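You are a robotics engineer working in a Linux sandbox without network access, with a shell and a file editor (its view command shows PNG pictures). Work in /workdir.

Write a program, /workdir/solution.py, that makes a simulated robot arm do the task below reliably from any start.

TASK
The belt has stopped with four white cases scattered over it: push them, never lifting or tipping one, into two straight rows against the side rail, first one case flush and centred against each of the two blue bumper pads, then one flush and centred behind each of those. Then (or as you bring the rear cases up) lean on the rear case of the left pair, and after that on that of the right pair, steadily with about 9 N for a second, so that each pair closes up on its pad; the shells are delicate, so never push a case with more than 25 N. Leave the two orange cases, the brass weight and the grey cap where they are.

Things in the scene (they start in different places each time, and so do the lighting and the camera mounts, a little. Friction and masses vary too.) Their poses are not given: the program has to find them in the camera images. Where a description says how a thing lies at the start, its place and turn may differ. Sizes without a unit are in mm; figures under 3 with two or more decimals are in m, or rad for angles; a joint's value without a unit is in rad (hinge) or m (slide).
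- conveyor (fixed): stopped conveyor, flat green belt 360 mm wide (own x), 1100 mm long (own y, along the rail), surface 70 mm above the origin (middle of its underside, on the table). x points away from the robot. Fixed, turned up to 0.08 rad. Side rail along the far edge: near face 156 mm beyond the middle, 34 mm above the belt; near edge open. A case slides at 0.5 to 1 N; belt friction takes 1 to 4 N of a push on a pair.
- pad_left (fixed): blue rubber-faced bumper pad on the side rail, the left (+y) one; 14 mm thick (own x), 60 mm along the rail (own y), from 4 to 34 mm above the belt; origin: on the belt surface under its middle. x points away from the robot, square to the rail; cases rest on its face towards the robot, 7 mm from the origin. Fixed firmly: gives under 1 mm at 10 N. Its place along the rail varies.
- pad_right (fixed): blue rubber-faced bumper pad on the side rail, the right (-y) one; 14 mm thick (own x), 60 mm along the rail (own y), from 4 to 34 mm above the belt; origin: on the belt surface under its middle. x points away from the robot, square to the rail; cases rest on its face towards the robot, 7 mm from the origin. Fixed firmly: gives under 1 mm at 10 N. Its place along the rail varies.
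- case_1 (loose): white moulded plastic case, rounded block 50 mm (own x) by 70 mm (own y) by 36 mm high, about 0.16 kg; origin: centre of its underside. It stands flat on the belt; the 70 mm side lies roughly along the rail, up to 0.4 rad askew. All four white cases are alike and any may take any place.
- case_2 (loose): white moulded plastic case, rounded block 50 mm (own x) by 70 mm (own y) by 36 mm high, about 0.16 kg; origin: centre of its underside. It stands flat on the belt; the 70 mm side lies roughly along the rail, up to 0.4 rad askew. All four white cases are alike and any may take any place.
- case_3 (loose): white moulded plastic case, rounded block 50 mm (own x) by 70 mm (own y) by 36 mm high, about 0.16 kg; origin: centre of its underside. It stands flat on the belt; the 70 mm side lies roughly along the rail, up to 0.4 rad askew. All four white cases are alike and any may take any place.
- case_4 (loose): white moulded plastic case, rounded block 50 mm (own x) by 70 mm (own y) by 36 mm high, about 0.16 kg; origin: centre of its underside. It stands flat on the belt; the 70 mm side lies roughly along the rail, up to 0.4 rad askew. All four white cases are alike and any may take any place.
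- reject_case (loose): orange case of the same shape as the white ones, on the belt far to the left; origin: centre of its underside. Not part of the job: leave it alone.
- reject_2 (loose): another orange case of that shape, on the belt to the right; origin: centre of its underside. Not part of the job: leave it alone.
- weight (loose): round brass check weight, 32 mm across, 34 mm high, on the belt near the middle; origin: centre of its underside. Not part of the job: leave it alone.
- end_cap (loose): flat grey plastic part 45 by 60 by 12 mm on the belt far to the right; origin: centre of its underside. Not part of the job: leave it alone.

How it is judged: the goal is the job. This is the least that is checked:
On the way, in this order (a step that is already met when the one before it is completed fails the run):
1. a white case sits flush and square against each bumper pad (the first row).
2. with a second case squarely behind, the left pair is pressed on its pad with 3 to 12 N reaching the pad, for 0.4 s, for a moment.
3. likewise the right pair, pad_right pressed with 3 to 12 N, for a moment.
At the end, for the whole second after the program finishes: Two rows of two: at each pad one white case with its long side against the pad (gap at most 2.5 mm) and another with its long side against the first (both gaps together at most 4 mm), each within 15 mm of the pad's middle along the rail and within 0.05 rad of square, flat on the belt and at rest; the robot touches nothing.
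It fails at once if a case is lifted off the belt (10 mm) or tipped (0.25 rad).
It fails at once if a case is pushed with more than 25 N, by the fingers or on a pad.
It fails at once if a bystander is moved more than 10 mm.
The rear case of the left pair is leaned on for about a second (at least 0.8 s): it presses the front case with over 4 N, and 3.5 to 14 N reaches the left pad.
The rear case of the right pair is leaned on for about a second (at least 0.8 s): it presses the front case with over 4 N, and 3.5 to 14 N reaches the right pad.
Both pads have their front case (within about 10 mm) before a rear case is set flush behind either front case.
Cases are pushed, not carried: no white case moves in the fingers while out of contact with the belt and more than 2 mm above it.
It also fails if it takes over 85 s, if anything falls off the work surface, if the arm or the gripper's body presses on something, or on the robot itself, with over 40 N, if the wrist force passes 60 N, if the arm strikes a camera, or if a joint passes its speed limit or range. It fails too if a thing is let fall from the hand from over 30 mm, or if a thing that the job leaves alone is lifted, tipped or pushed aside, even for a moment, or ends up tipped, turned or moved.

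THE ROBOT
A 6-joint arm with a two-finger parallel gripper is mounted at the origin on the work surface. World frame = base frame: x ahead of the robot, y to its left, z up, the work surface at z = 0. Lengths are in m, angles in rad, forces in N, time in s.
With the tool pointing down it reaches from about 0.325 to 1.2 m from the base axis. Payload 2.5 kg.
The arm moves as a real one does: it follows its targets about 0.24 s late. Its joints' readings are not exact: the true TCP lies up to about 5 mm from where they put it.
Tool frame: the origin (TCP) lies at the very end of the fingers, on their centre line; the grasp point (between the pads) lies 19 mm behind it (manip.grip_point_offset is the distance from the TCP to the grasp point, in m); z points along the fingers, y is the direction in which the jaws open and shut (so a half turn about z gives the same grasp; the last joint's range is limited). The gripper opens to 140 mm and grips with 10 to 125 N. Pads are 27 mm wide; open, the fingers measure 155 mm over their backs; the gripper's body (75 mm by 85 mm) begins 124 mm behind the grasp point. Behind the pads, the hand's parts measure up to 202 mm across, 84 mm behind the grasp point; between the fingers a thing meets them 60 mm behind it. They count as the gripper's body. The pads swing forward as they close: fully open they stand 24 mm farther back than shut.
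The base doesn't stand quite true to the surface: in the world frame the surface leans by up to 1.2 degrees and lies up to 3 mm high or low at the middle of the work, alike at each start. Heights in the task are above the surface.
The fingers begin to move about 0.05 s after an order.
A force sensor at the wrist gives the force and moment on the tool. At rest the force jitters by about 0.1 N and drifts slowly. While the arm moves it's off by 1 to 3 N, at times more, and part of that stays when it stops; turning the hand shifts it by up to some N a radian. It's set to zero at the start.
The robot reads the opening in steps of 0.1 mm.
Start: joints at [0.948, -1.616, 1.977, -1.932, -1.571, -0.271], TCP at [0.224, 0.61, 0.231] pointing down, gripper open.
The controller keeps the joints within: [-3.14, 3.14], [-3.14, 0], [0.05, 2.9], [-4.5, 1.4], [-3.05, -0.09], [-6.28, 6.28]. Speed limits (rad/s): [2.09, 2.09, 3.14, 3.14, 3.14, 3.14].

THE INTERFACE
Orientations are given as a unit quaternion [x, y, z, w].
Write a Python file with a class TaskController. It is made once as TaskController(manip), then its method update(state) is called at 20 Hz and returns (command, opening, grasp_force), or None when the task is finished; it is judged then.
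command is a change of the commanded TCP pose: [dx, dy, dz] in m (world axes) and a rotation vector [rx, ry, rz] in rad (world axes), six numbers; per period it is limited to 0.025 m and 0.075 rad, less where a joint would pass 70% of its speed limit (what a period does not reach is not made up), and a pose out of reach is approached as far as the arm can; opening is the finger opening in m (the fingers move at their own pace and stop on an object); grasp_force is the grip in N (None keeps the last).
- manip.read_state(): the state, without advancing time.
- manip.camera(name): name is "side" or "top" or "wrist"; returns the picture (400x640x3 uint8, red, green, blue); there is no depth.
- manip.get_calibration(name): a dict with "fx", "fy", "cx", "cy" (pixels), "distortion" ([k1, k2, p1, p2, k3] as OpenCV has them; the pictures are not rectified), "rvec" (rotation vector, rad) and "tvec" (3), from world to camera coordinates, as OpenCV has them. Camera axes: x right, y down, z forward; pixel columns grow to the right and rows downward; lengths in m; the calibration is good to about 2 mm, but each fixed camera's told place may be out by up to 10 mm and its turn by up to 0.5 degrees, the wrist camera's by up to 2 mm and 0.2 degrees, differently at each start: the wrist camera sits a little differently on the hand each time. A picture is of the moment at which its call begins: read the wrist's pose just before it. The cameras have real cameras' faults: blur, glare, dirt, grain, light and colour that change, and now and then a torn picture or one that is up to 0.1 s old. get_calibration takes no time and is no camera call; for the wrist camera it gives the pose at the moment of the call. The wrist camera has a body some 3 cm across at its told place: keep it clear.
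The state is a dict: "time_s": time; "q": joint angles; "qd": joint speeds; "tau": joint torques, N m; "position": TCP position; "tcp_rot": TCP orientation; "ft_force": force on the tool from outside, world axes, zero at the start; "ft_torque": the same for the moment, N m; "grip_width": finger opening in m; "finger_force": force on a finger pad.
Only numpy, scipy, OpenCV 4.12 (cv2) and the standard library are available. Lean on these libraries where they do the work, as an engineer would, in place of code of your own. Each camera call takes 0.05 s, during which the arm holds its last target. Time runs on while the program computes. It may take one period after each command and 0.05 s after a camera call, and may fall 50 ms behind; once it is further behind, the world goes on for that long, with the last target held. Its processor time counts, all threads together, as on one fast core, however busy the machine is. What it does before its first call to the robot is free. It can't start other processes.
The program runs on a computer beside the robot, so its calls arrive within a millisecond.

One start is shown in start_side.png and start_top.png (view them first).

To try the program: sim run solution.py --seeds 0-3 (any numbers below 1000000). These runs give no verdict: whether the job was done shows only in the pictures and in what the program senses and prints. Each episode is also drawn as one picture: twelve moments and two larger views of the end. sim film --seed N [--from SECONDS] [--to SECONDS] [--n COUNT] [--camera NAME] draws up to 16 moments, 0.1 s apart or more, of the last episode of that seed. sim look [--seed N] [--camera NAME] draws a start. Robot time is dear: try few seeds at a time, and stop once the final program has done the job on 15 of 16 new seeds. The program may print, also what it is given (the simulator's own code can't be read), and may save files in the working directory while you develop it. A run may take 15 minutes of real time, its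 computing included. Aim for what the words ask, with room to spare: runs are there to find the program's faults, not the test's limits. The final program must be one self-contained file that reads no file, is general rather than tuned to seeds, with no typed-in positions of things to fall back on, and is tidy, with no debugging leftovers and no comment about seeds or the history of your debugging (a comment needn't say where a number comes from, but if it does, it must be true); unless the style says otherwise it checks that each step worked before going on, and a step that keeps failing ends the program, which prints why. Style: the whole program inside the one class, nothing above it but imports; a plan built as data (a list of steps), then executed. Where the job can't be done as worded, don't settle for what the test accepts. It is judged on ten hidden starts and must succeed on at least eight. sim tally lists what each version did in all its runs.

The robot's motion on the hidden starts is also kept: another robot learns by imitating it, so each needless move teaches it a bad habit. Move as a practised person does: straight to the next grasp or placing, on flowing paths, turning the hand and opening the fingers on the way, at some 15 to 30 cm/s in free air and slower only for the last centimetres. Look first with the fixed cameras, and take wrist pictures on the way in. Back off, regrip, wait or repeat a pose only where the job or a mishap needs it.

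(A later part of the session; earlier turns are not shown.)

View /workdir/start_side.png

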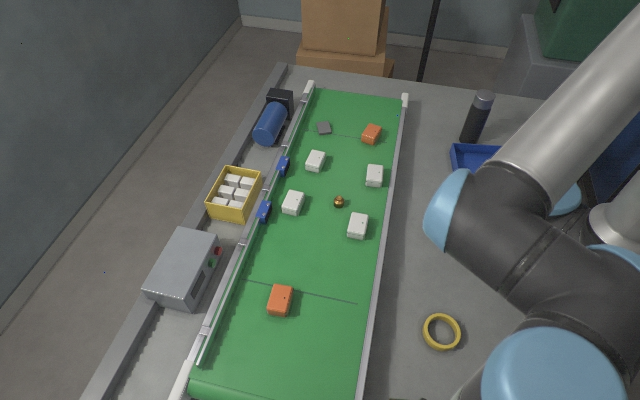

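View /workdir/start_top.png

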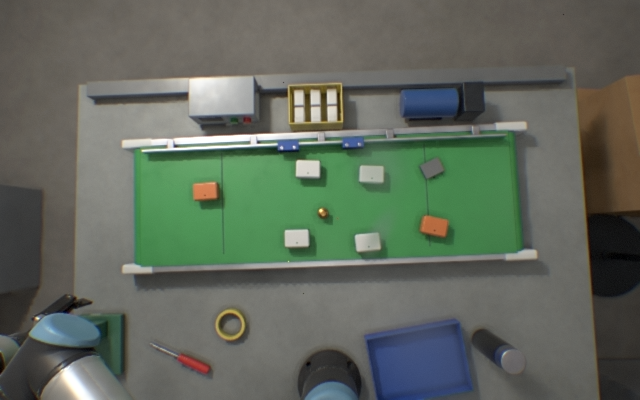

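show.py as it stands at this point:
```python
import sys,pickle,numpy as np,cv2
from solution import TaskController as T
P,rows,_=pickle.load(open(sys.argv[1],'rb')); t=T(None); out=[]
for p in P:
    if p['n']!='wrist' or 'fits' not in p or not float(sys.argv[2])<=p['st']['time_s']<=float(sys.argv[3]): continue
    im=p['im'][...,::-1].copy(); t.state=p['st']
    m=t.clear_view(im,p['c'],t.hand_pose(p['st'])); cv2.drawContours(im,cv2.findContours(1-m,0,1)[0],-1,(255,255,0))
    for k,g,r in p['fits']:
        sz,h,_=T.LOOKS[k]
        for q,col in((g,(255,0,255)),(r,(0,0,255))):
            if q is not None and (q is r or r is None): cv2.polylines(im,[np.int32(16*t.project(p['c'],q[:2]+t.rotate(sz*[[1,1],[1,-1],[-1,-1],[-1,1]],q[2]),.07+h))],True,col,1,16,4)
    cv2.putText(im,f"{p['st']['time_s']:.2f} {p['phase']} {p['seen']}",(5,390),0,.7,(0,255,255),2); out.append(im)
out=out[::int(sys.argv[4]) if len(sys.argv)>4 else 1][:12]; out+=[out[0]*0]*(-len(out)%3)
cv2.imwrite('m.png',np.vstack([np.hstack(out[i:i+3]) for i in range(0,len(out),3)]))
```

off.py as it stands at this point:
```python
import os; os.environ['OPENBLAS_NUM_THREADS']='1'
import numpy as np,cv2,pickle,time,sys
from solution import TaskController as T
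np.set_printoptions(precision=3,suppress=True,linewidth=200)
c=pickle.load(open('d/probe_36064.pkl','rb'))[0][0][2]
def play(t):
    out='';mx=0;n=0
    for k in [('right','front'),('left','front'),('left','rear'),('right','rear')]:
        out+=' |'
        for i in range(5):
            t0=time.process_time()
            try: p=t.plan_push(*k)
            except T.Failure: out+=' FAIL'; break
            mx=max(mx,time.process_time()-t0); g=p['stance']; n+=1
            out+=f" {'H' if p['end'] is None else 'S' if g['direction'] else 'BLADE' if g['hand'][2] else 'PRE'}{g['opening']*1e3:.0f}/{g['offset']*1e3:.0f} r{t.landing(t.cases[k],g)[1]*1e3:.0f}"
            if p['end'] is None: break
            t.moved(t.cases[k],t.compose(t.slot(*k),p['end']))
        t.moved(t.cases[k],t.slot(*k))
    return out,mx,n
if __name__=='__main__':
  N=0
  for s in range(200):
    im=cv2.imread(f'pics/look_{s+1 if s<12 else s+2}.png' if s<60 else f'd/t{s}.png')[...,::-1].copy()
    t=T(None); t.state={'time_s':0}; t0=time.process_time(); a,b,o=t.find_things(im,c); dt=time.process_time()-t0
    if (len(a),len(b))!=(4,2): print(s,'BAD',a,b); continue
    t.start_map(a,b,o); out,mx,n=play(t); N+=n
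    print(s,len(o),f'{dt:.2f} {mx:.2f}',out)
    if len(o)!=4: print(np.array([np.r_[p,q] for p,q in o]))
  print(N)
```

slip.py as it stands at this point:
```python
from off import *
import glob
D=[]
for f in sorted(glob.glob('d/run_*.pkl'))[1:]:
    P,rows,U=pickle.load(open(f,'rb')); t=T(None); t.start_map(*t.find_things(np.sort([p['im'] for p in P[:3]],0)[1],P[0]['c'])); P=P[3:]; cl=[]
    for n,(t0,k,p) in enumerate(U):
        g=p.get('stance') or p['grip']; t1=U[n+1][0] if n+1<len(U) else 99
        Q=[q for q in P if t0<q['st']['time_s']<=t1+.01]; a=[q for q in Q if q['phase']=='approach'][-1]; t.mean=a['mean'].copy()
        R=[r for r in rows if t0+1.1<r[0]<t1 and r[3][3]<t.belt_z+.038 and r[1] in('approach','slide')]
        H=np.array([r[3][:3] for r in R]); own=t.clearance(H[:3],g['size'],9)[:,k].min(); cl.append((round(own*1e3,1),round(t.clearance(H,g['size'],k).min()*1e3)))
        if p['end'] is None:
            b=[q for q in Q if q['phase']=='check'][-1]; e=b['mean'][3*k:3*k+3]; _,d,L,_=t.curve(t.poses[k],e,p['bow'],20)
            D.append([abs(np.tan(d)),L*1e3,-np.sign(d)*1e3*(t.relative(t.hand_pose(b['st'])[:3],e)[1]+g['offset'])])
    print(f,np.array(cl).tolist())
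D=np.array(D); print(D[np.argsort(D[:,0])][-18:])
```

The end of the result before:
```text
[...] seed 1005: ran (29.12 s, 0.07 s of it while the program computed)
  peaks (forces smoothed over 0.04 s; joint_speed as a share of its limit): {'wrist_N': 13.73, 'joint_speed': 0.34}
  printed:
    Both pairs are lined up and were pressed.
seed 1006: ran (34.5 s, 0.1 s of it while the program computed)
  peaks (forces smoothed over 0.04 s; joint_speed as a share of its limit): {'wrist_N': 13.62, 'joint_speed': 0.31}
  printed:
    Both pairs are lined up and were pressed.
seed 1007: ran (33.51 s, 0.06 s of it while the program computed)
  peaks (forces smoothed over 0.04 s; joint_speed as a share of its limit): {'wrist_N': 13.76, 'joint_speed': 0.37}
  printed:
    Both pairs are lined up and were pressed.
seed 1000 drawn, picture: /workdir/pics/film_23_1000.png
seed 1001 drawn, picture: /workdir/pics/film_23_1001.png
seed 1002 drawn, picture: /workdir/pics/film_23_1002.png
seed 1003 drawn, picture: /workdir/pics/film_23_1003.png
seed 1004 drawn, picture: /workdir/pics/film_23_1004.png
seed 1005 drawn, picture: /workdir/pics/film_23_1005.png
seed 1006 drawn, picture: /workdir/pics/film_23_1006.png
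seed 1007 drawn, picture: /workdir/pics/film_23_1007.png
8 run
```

```bash
cd /workdir; cat solution.py tail.py > dev.py; sim run dev.py --seeds 1001,1003 | tee o.txt; A=($(grep -o 'd/run.*pkl' o.txt)); python3 show.py ${A[1]} 15 24; python3 - ${A[0]} <<'E'
from off import *
P=pickle.load(open(sys.argv[1],'rb'))[0]
class D(T):
    def locate(s,im,c,k,g,clear=None):
        r=super().locate(im,c,k,g,clear); print(k,g,r); return r
im=np.sort([p['im'] for p in P[:3]],0)[1]
D(None).find_things(im,P[0]['c'])
cv2.imwrite('m1.png',cv2.resize(im[100:310,100:560,::-1],None,fx=3,fy=3,interpolation=2))
E
```

View /workdir/m1.png

View /workdir/m.png

```text
seed 1001: ran (2.09 s, 0.19 s of it while the program computed)
  peaks (forces smoothed over 0.04 s; joint_speed as a share of its limit): {'wrist_N': 0.03, 'joint_speed': 0.0}
  printed:
    Stopped at 'survey': saw only 3 cases, 2 pads and 4 bystanders
    d/run_500469.pkl
seed 1003: ran (30.15 s, 0.1 s of it while the program computed)
  peaks (forces smoothed over 0.04 s; joint_speed as a share of its limit): {'wrist_N': 12.67, 'joint_speed': 0.29}
  printed:
    0.3 right front at [ -42.8    4.3 -170.7] -> home o0.044 off0 bow0.00 room8
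        check [ 0.5 -0.8  2.5] inhand [39.  -0.9  2.5] dz -4.0 seat 1.1s tip [-4.  0.]
    6.7 left front at [ -51.6   14.3 -358.1] -> home o0.044 off0 bow0.00 room8
        check [ 0.2 -0.3  2.3] inhand [39.1 -0.3  2.5] dz -5.3 seat 0.9s tip [-4.4 -0.4]
    11.6 left rear at [-123.7   68.3  490. ] -> [-91.1   7.2 490. ] o0.002 off0 bow0.00 room8
    15.3 left rear at [-91.1   7.2 490. ] -> home o0.044 off0 bow0.00 room8
        check [-0.1  1.3  2.1] inhand [39.3  0.5  2.6] dz -6.3 seat 0.7s tip [-4.  -0.4]
        lean 1.4s max 10.5 last second 9.2..10.5 [-10.1  -1.1   1.5]
    21.1 right rear at [-128.1    2.6 -418.4] -> home o0.044 off0 bow0.00 room8
        check [ 1.5 -2.3 -0.5] inhand [40.  -1.8 -1.7] dz -2.8 seat 0.9s tip [-4.  -0.4]
        lean 1.4s max 10.1 last second 8.9..10.1 [-9.5 -1.4  0.9]
        check [ 1.6 -2.6  3.9] [ 1.9 -0.4  0.2] [0.9 0.8 1.9] [ 1.5 -0.7 -0.4]
    Both pairs are lined up and were pressed.
    d/run_288544.pkl
seed 1001 drawn, picture: /workdir/pics/film_25_1001.png
seed 1003 drawn, picture: /workdir/pics/film_25_1003.png
2 run
case [ 0.447  0.061 -0.245] [ 0.447  0.061 -0.26 ]
case [ 0.579 -0.002 -0.322] [ 0.579 -0.002 -0.293]
case [ 0.556 -0.11  -0.266] [ 0.556 -0.11  -0.285]
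case [ 0.579 -0.437  0.197] None
pad [0.691 0.049 0.062] [0.688 0.049 0.041]
pad [ 0.7   -0.145  0.   ] [ 0.697 -0.145  0.033]
```

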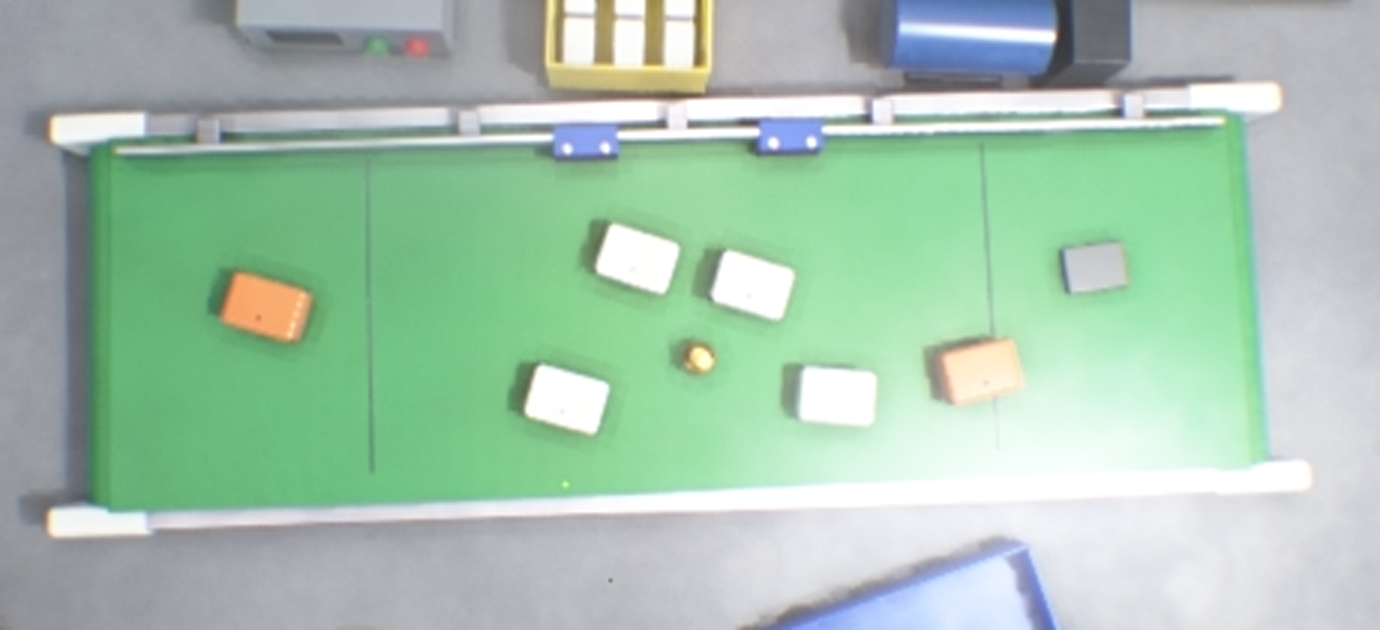

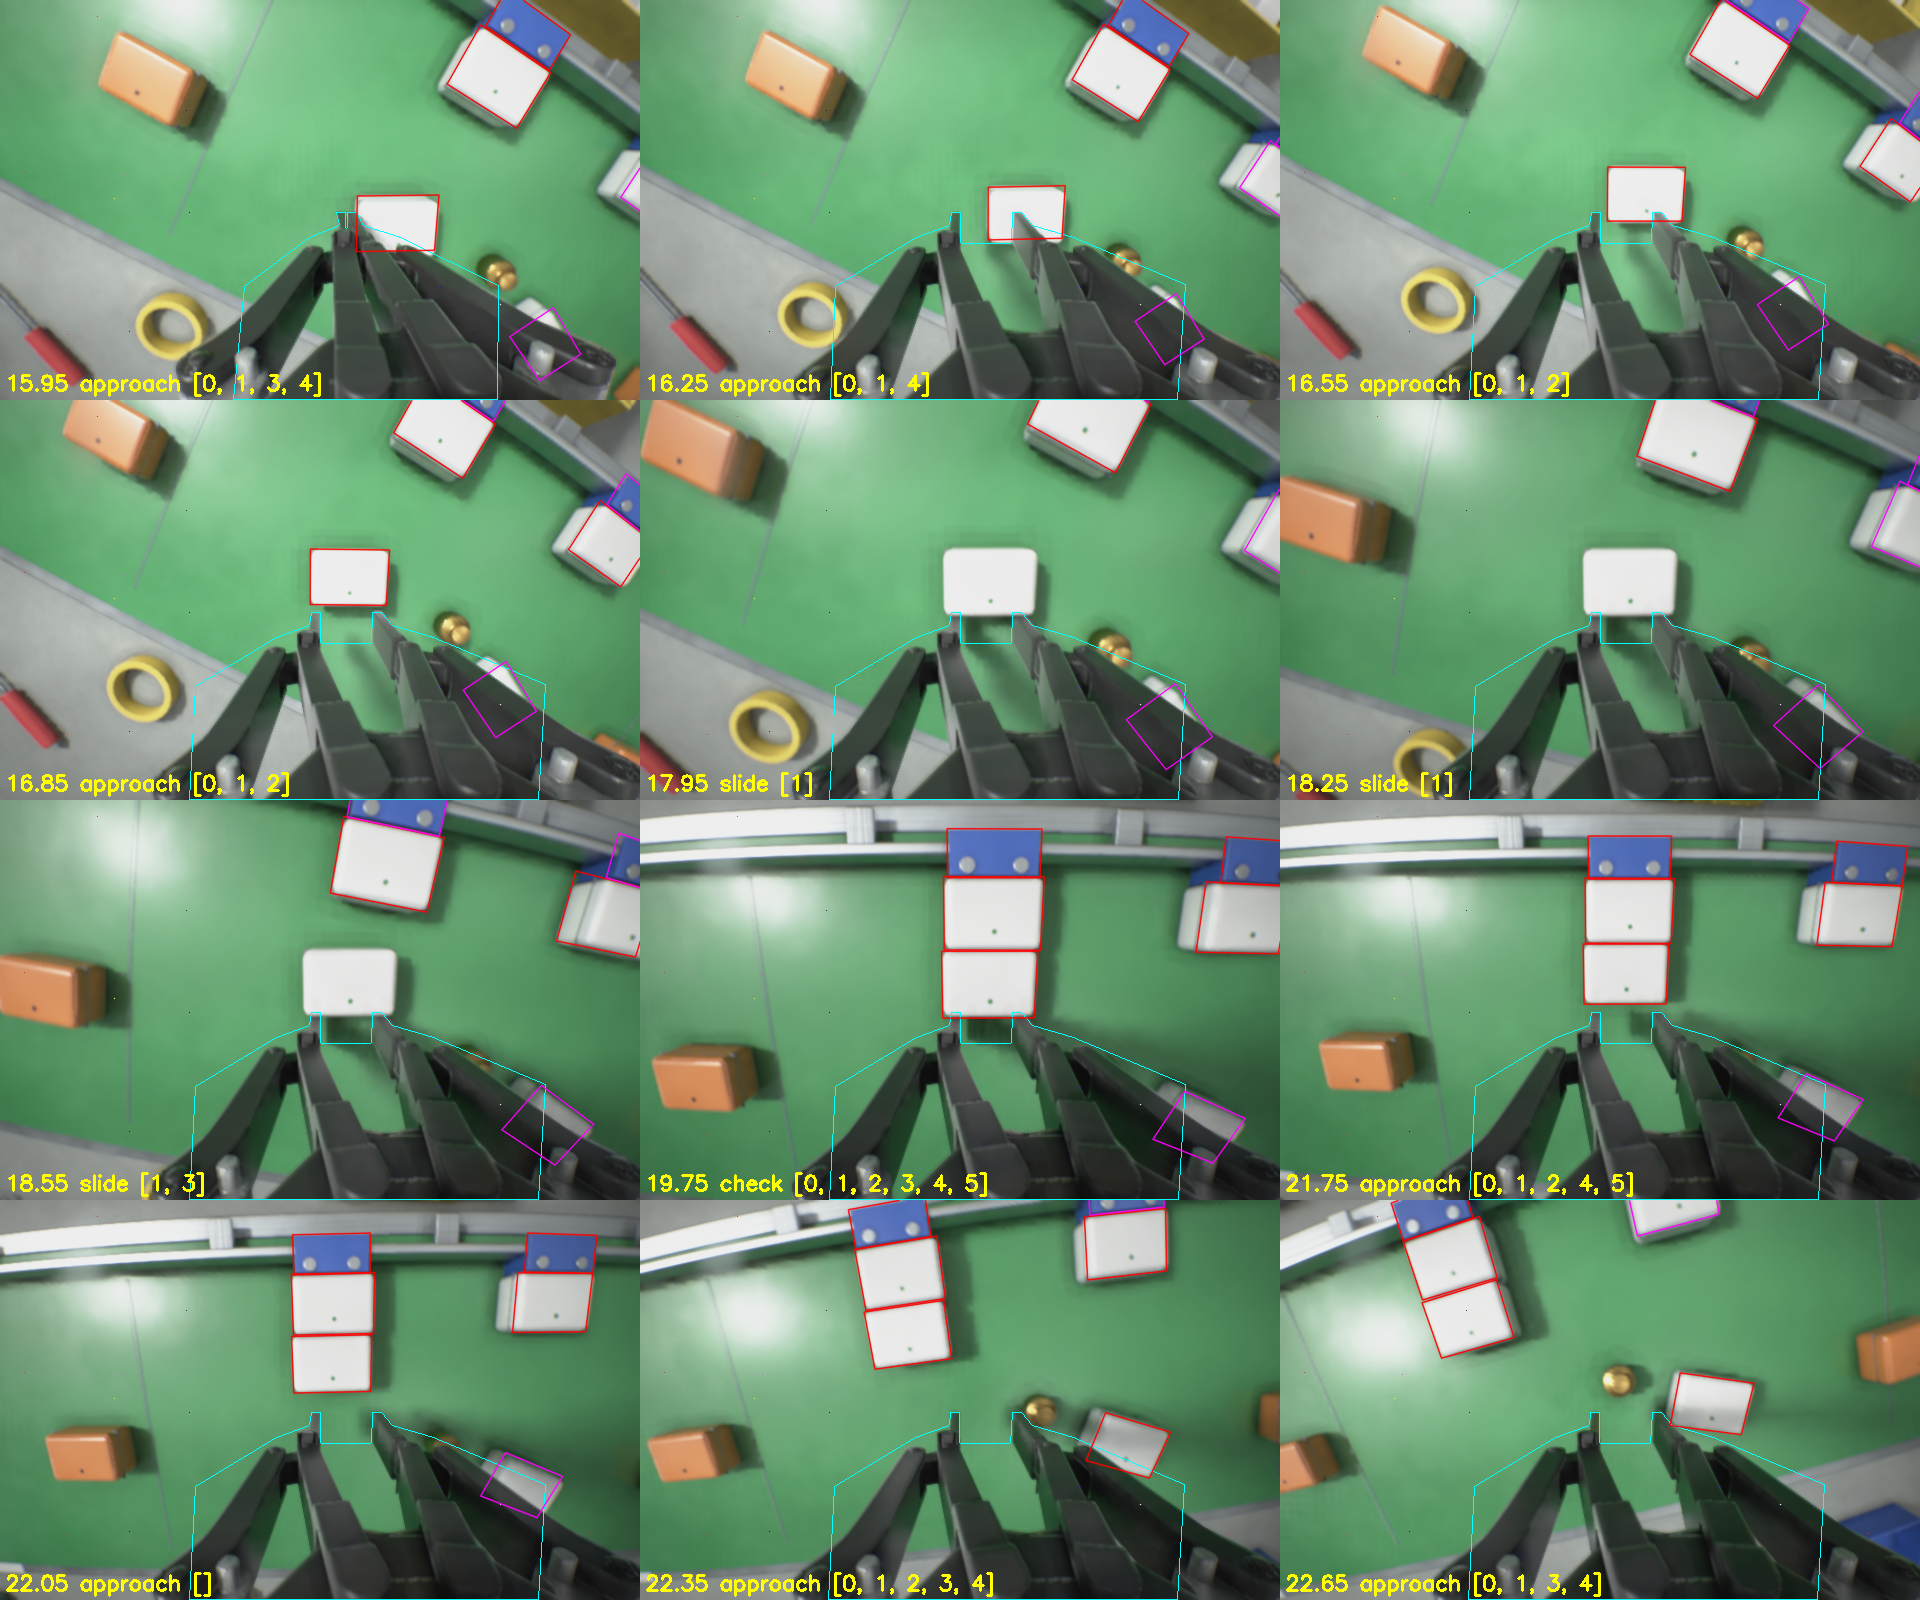

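```bash
cd /workdir; cat > chi.py <<'E'
from off import *
import glob
t=T(None)
for f in sorted(glob.glob('d/run_*.pkl'))[1:]:
    P=[p for p in pickle.load(open(f,'rb'))[0] if 'fits' in p]
    for a,p in zip(P,P[1:]):
        eye=t.eye(p['c']); E=[(k,(r-g)[:2]*1e3,np.linalg.norm(eye[:2]-g[:2])/(eye[2]-.105),t.project(p['c'],g[:2],.105)) for k,g,r in p['fits'] if r is not None]
        if not E: continue
        e=np.array([x[1] for x in E]); d=(p['mean']-a['mean'])[[12,13,15,16,-1]]*1e3
        if np.ptp(e,axis=0).max()>6 or (abs(d).max()>1.5 and p['st']['time_s']>4): print(f[6:12],round(p['st']['time_s'],1),p['phase'],'v',(p['v']*1e3).round(),'dmap',d.round(1),'\n     ',*[f"{k}{x.round().astype(int)}s{s:.1f}@{px.astype(int)}" for k,x,s,px in E])
E
python3 chi.py; sed -n '/def look(/,/return seen/p' solution.py
```

View /workdir/pics/film_23_1003.png

```text
240491 11.5 approach v [-133.  165.  165.    2.] dmap [ 0.5  0.3  0.5  0.7 -2.5] 
      case[ 5 -1]s0.4@[252 234] case[1 2]s0.3@[409 121] pad[0 1]s0.4@[415  72] pad[ 0 -1]s0.4@[212  61]
240491 24.6 approach v [-146. -134. -167.   -1.] dmap [-0.   0.4 -0.   0.1  1.9] 
      case[4 1]s0.7@[144  30] case[-1  1]s0.3@[381 196]
288544 18.6 slide v [  76.    6. -459.    0.] dmap [-0.1 -0.3 -0.1 -0.3  0. ] 
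      case[ 0 -1]s0.3@[385  63] case[-1 17]s1.1@[628 119]
328730 3.1 approach v [  75. -227. -443.  -33.] dmap [0. 0. 0. 0. 0.] 
      case[ 8 -8]s0.7@[162 244] case[  5 -14]s0.5@[220  41] case[  2 -10]s0.5@[429 210] case[  0 -12]s0.7@[518 126]
328730 5.7 slide v [73. 44. 78. -0.] dmap [ 0.7 -3.3  1.  -2.1  1.5] 
      case[1 3]s1.1@[ 23 177] pad[ 1 -4]s0.3@[321  46]
328730 12.9 approach v [ -5.   2.  -3. 119.] dmap [-0.1 -0.4 -0.2 -0.2  1.6] 
      case[0 0]s0.2@[347 173] case[-1 -4]s1.0@[590 173] pad[ 0 -4]s1.0@[592 126] pad[0 0]s0.1@[347 122]
364142 3.0 approach v [  80. -211. -474.  -32.] dmap [0. 0. 0. 0. 0.] 
      case[ -4 -16]s0.9@[563  95] case[  6 -21]s0.3@[292  51] case[  0 -13]s0.8@[511 202] case[  8 -17]s0.2@[295 182]
364142 4.2 approach v [  63. -153. -303.  -20.] dmap [0. 0. 0. 0. 0.] 
      case[  6 -14]s0.2@[307 201] case[ 11 -14]s1.2@[ 70 299] case[ 12 -13]s1.3@[142 385] pad[ 10 -16]s1.0@[ 59 196] pad[  6 -16]s0.4@[213 104]
364142 20.1 approach v [-201.   55.  130.   -1.] dmap [0. 0. 0. 0. 0.] 
      case[-12   6]s1.1@[604  46] case[-14   6]s0.5@[406  18] case[-12   5]s1.0@[555 248] case[-8  5]s0.3@[323 221]
364142 26.4 approach v [  2.   2.   0. 119.] dmap [ 0.2  0.1  0.2 -0.  -1. ] 
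      case[0 6]s1.1@[613 155] case[0 1]s0.3@[412 153] pad[0 0]s0.4@[415 102] pad[ 0 -1]s1.1@[622 107]
536064 13.7 approach v [-216.   53.  212.    1.] dmap [-0.  -0.3  0.  -0.6 -1.4] 
      case[1 2]s1.0@[561 250] case[-6  1]s0.5@[398  17]
536064 20.2 approach v [ -3.  -4.   4. 119.] dmap [ 0.2 -0.4  0.2 -0.7  1.8] 
      case[ 2 -1]s0.1@[346 114] case[ 0 -1]s0.2@[344 178] case[ 0 -7]s1.0@[590 118] pad[ 1 -1]s0.3@[348  60] pad[ 0 -4]s1.0@[595  66]
55127. 6.3 approach v [  1.  -3.   0. 119.] dmap [ 0.3 -0.   0.5 -0.7  1.9] 
      case[-3  1]s1.4@[ 98 370] case[0 2]s0.8@[112 192] case[-1 -1]s0.3@[288 222] pad[1 3]s0.9@[76 74] pad[ 2 -1]s0.3@[288  50]
55127. 27.0 slide v [78. 36. 86. -0.] dmap [-0.4  0.6 -0.4  0.9  0. ] 
      case[-1 -1]s0.9@[78 90] case[1 0]s0.9@[74 14] case[-6  0]s0.4@[320  21]
569282 10.4 approach v [ -2.   4.  -2. 119.] dmap [ 0.1 -0.1  0.1  0.7  1.7] 
      case[-7  6]s0.7@[168 258] case[ 0 -1]s0.2@[344 176] pad[ 0 -1]s0.1@[345 124] pad[0 8]s0.8@[ 99 126]
569282 13.5 approach v [  2.  -2.   0. 119.] dmap [ 0.4 -0.4  0.6 -1.1  4.8] 
      case[-4 -1]s0.3@[287 225] case[ 2 -7]s0.8@[529 125] pad[ 2 -7]s0.8@[533  73] pad[2 1]s0.2@[278  88]
569282 13.8 approach v [-47.  45.   3.  36.] dmap [-0.1  0.3 -0.2  0.4 -1.5] 
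      case[-1  1]s0.3@[296 216] case[-2  5]s0.7@[525 118] pad[-3  5]s0.8@[529  68] pad[-3  2]s0.2@[289  82]
569282 14.1 approach v [-81.  77.  23.  -3.] dmap [ 0.1  0.4  0.   0.4 -1.6] 
      case[3 1]s0.2@[320 192] case[0 3]s0.8@[548  94] pad[-2  4]s0.9@[551  45] pad[-1  1]s0.3@[314  56]
569282 19.0 approach v [-162.  -35.  367.   -3.] dmap [ 0.   0.3 -0.   0.2  1.1] 
      case[-8 -1]s0.2@[331 201] case[-5  0]s0.8@[504 223] case[-1  1]s1.1@[610  79] pad[-1  1]s1.2@[630  36]
678937 3.5 approach v [  88. -209. -284.  -28.] dmap [0. 0. 0. 0. 0.] 
      case[  3 -15]s0.7@[508 164] case[  8 -17]s0.1@[298 116] case[ 10 -16]s0.5@[182 159] pad[  3 -18]s0.8@[521  42]
904239 9.1 approach v [-35. 166. 146.   2.] dmap [ 0.3 -0.1  0.7 -0.6 -4.4] 
      case[ 2 31]s1.2@[631 170] case[-1  6]s0.3@[368 218] pad[0 6]s0.5@[459  69]
904239 11.4 approach v [  1.   1.   0. 119.] dmap [ 0.1 -0.4  0.2 -1.1  1.2] 
      case[ 2 18]s1.2@[627 179] case[-1  2]s0.4@[402 224] pad[ 1 -2]s0.5@[444  66]
904239 11.7 approach v [-35. -54.   2.  22.] dmap [ 0.   0.1  0.  -0.   0.7] 
      case[ 1 -6]s1.1@[606 170] case[0 0]s0.4@[389 213] pad[1 0]s0.5@[431  63]
904239 13.6 slide v [  79.   14. -244.    0.] dmap [ 0.5 -0.6  0.7 -0.1 -1.9] 
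      case[ 2 21]s1.1@[614 146] pad[ 4 -1]s0.4@[381  31]
904239 13.9 slide v [  83.    8. -257.   -7.] dmap [-0.1 -0.4 -0.2 -0.2  0.9] 
      case[0 4]s1.0@[587 155] pad[ 0 -4]s1.1@[617 104] pad[-1  0]s0.3@[367  67]
904239 15.0 check v [ 1. -0. -0. -1.] dmap [-0.6 -0.  -0.7 -0.   0.9] 
      case[ -1 -21]s1.0@[575 183] case[0 0]s0.2@[350 186] pad[-1 -2]s1.1@[604 130] pad[-1  0]s0.1@[352 127]
904239 15.6 approach v [ -5.   1.   2. 121.] dmap [-0.1 -0.4 -0.1 -0.5 -0.1] 
      case[ -4 -30]s0.9@[551 172] case[-1 -1]s0.2@[347 173] pad[  0 -11]s0.9@[577 125] pad[ 0 -1]s0.1@[348 122]
904239 15.9 approach v [-114.   15.   26.   18.] dmap [-0.2  0.9 -0.3  0.4  1.5] 
      case[ -2 -20]s0.8@[541 153] case[1 1]s0.1@[348 153] pad[0 0]s0.9@[566 108] pad[0 1]s0.2@[350 104]
904239 19.0 slide v [ 83. -19.  28.   1.] dmap [ 0.1 -0.1  0.1 -0.1  0.1] 
      case[ 1 21]s1.1@[620  52] case[1 0]s0.3@[358  51]
904239 20.4 check v [ 1.  0.  0. -0.] dmap [ 0.7 -1.1  0.7 -0.5 -1.5] 
      case[2 1]s0.2@[350 187] case[ 1 20]s1.1@[606 118] case[1 0]s0.1@[351 114] pad[ 0 -1]s1.1@[614  62] pad[0 0]s0.3@[353  53]
904239 22.4 approach v [ -4.  -3.   5. 112.] dmap [-0.  -0.1 -0.1 -0.   0.1] 
      case[1 0]s0.2@[346 174] case[ -1 -18]s0.9@[560 113] case[0 0]s0.1@[348 110] pad[ 0 -1]s1.0@[585  63] pad[0 0]s0.3@[350  56]
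904239 22.7 approach v [-83. -82. 108.  17.] dmap [-0.2  0.6 -0.3  0.2  1.1] 
      case[0 0]s0.1@[332 158] case[ -1 -17]s0.8@[537 104] case[0 0]s0.1@[335  97] pad[0 0]s0.9@[560  56] pad[0 0]s0.3@[336  47]
    def look(self, skip=None):
        """Refine the map with a wrist picture; return the things seen in it."""
        hand = self.hand_pose(self.manip.read_state())
        camera = self.manip.get_calibration("wrist")
        image = self.manip.camera("wrist")
        if hand[3] > self.belt_z + self.TRAVEL_HEIGHT - 0.015:
            self.find_fingertips(image, camera, hand)
        # Shift the camera's told place so that it sees the fingertips where they are.
        shift = np.r_[self.rotate(self.tip_error, hand[2]), 0]
        camera = dict(camera, tvec=camera["tvec"] + Rotation.from_rotvec(camera["rvec"]).apply(shift))
        eye, clear = self.eye(camera), self.clear_view(image, camera, hand)
        if self.picture_place is not None:      # the arm's and the camera's errors vary with the place
            travel = np.linalg.norm(eye - self.picture_place)
            self.loosen(0.002 * np.sqrt(travel))
            self.cov += travel * np.diag(np.r_[np.tile([0.001, 0.001, 0.01], len(self.poses)), 0.004] ** 2)
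        self.picture_time, self.picture_place = self.state["time_s"], eye

        seen, rows = [], []
        for index, kind in enumerate(self.kinds):
            if index == skip:
                continue
            z = self.BELT_Z + self.LOOKS[kind][1]
            slope = (eye[:2] - self.poses[index, :2]) / (eye[2] - z)
            model = np.eye(3, len(self.mean), 3 * index)
            model[:2, -1] = -slope
            expected = model @ self.mean
            found = self.locate(image, camera, kind, expected, clear)
            if found is None:
                if kind == "case" and self.looks_white(image, camera, expected, clear):
                    seen.append(index)
                continue
            noise = np.diag((1 + 3 * np.linalg.norm(slope)) * np.array([0.0005, 0.0005, 0.01])) ** 2
            swing = self.velocity[2] * self.rotate(expected[:2] - hand[:2], np.pi / 2)
            stale = self.PICTURE_AGE * (self.velocity[:3] + np.r_[swing, 0])
            error = found - expected
            doubt = model @ self.cov @ model.T + noise + np.outer(stale, stale)
            if error @ np.linalg.solve(doubt, error) < 20:
                seen.append(index)
                rows.append((model, error, noise, stale))
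            elif kind == "case":                # a torn picture, or it has moved: the next one tells
                self.moved(index, self.poses[index].copy())
        if rows:
            models, errors, noises, stales = zip(*rows)
            model, error, stale = np.vstack(models), np.hstack(errors), np.hstack(stales)
            doubt = model @ self.cov @ model.T + block_diag(*noises) + np.outer(stale, stale)
            if stale @ np.linalg.solve(doubt, error) > 0.5:
                return []                       # everything trails the hand's motion: an old picture
            gain = np.linalg.solve(doubt, model @ self.cov).T
            self.mean += gain @ error
            self.cov -= gain @ doubt @ gain.T
        return seen
```

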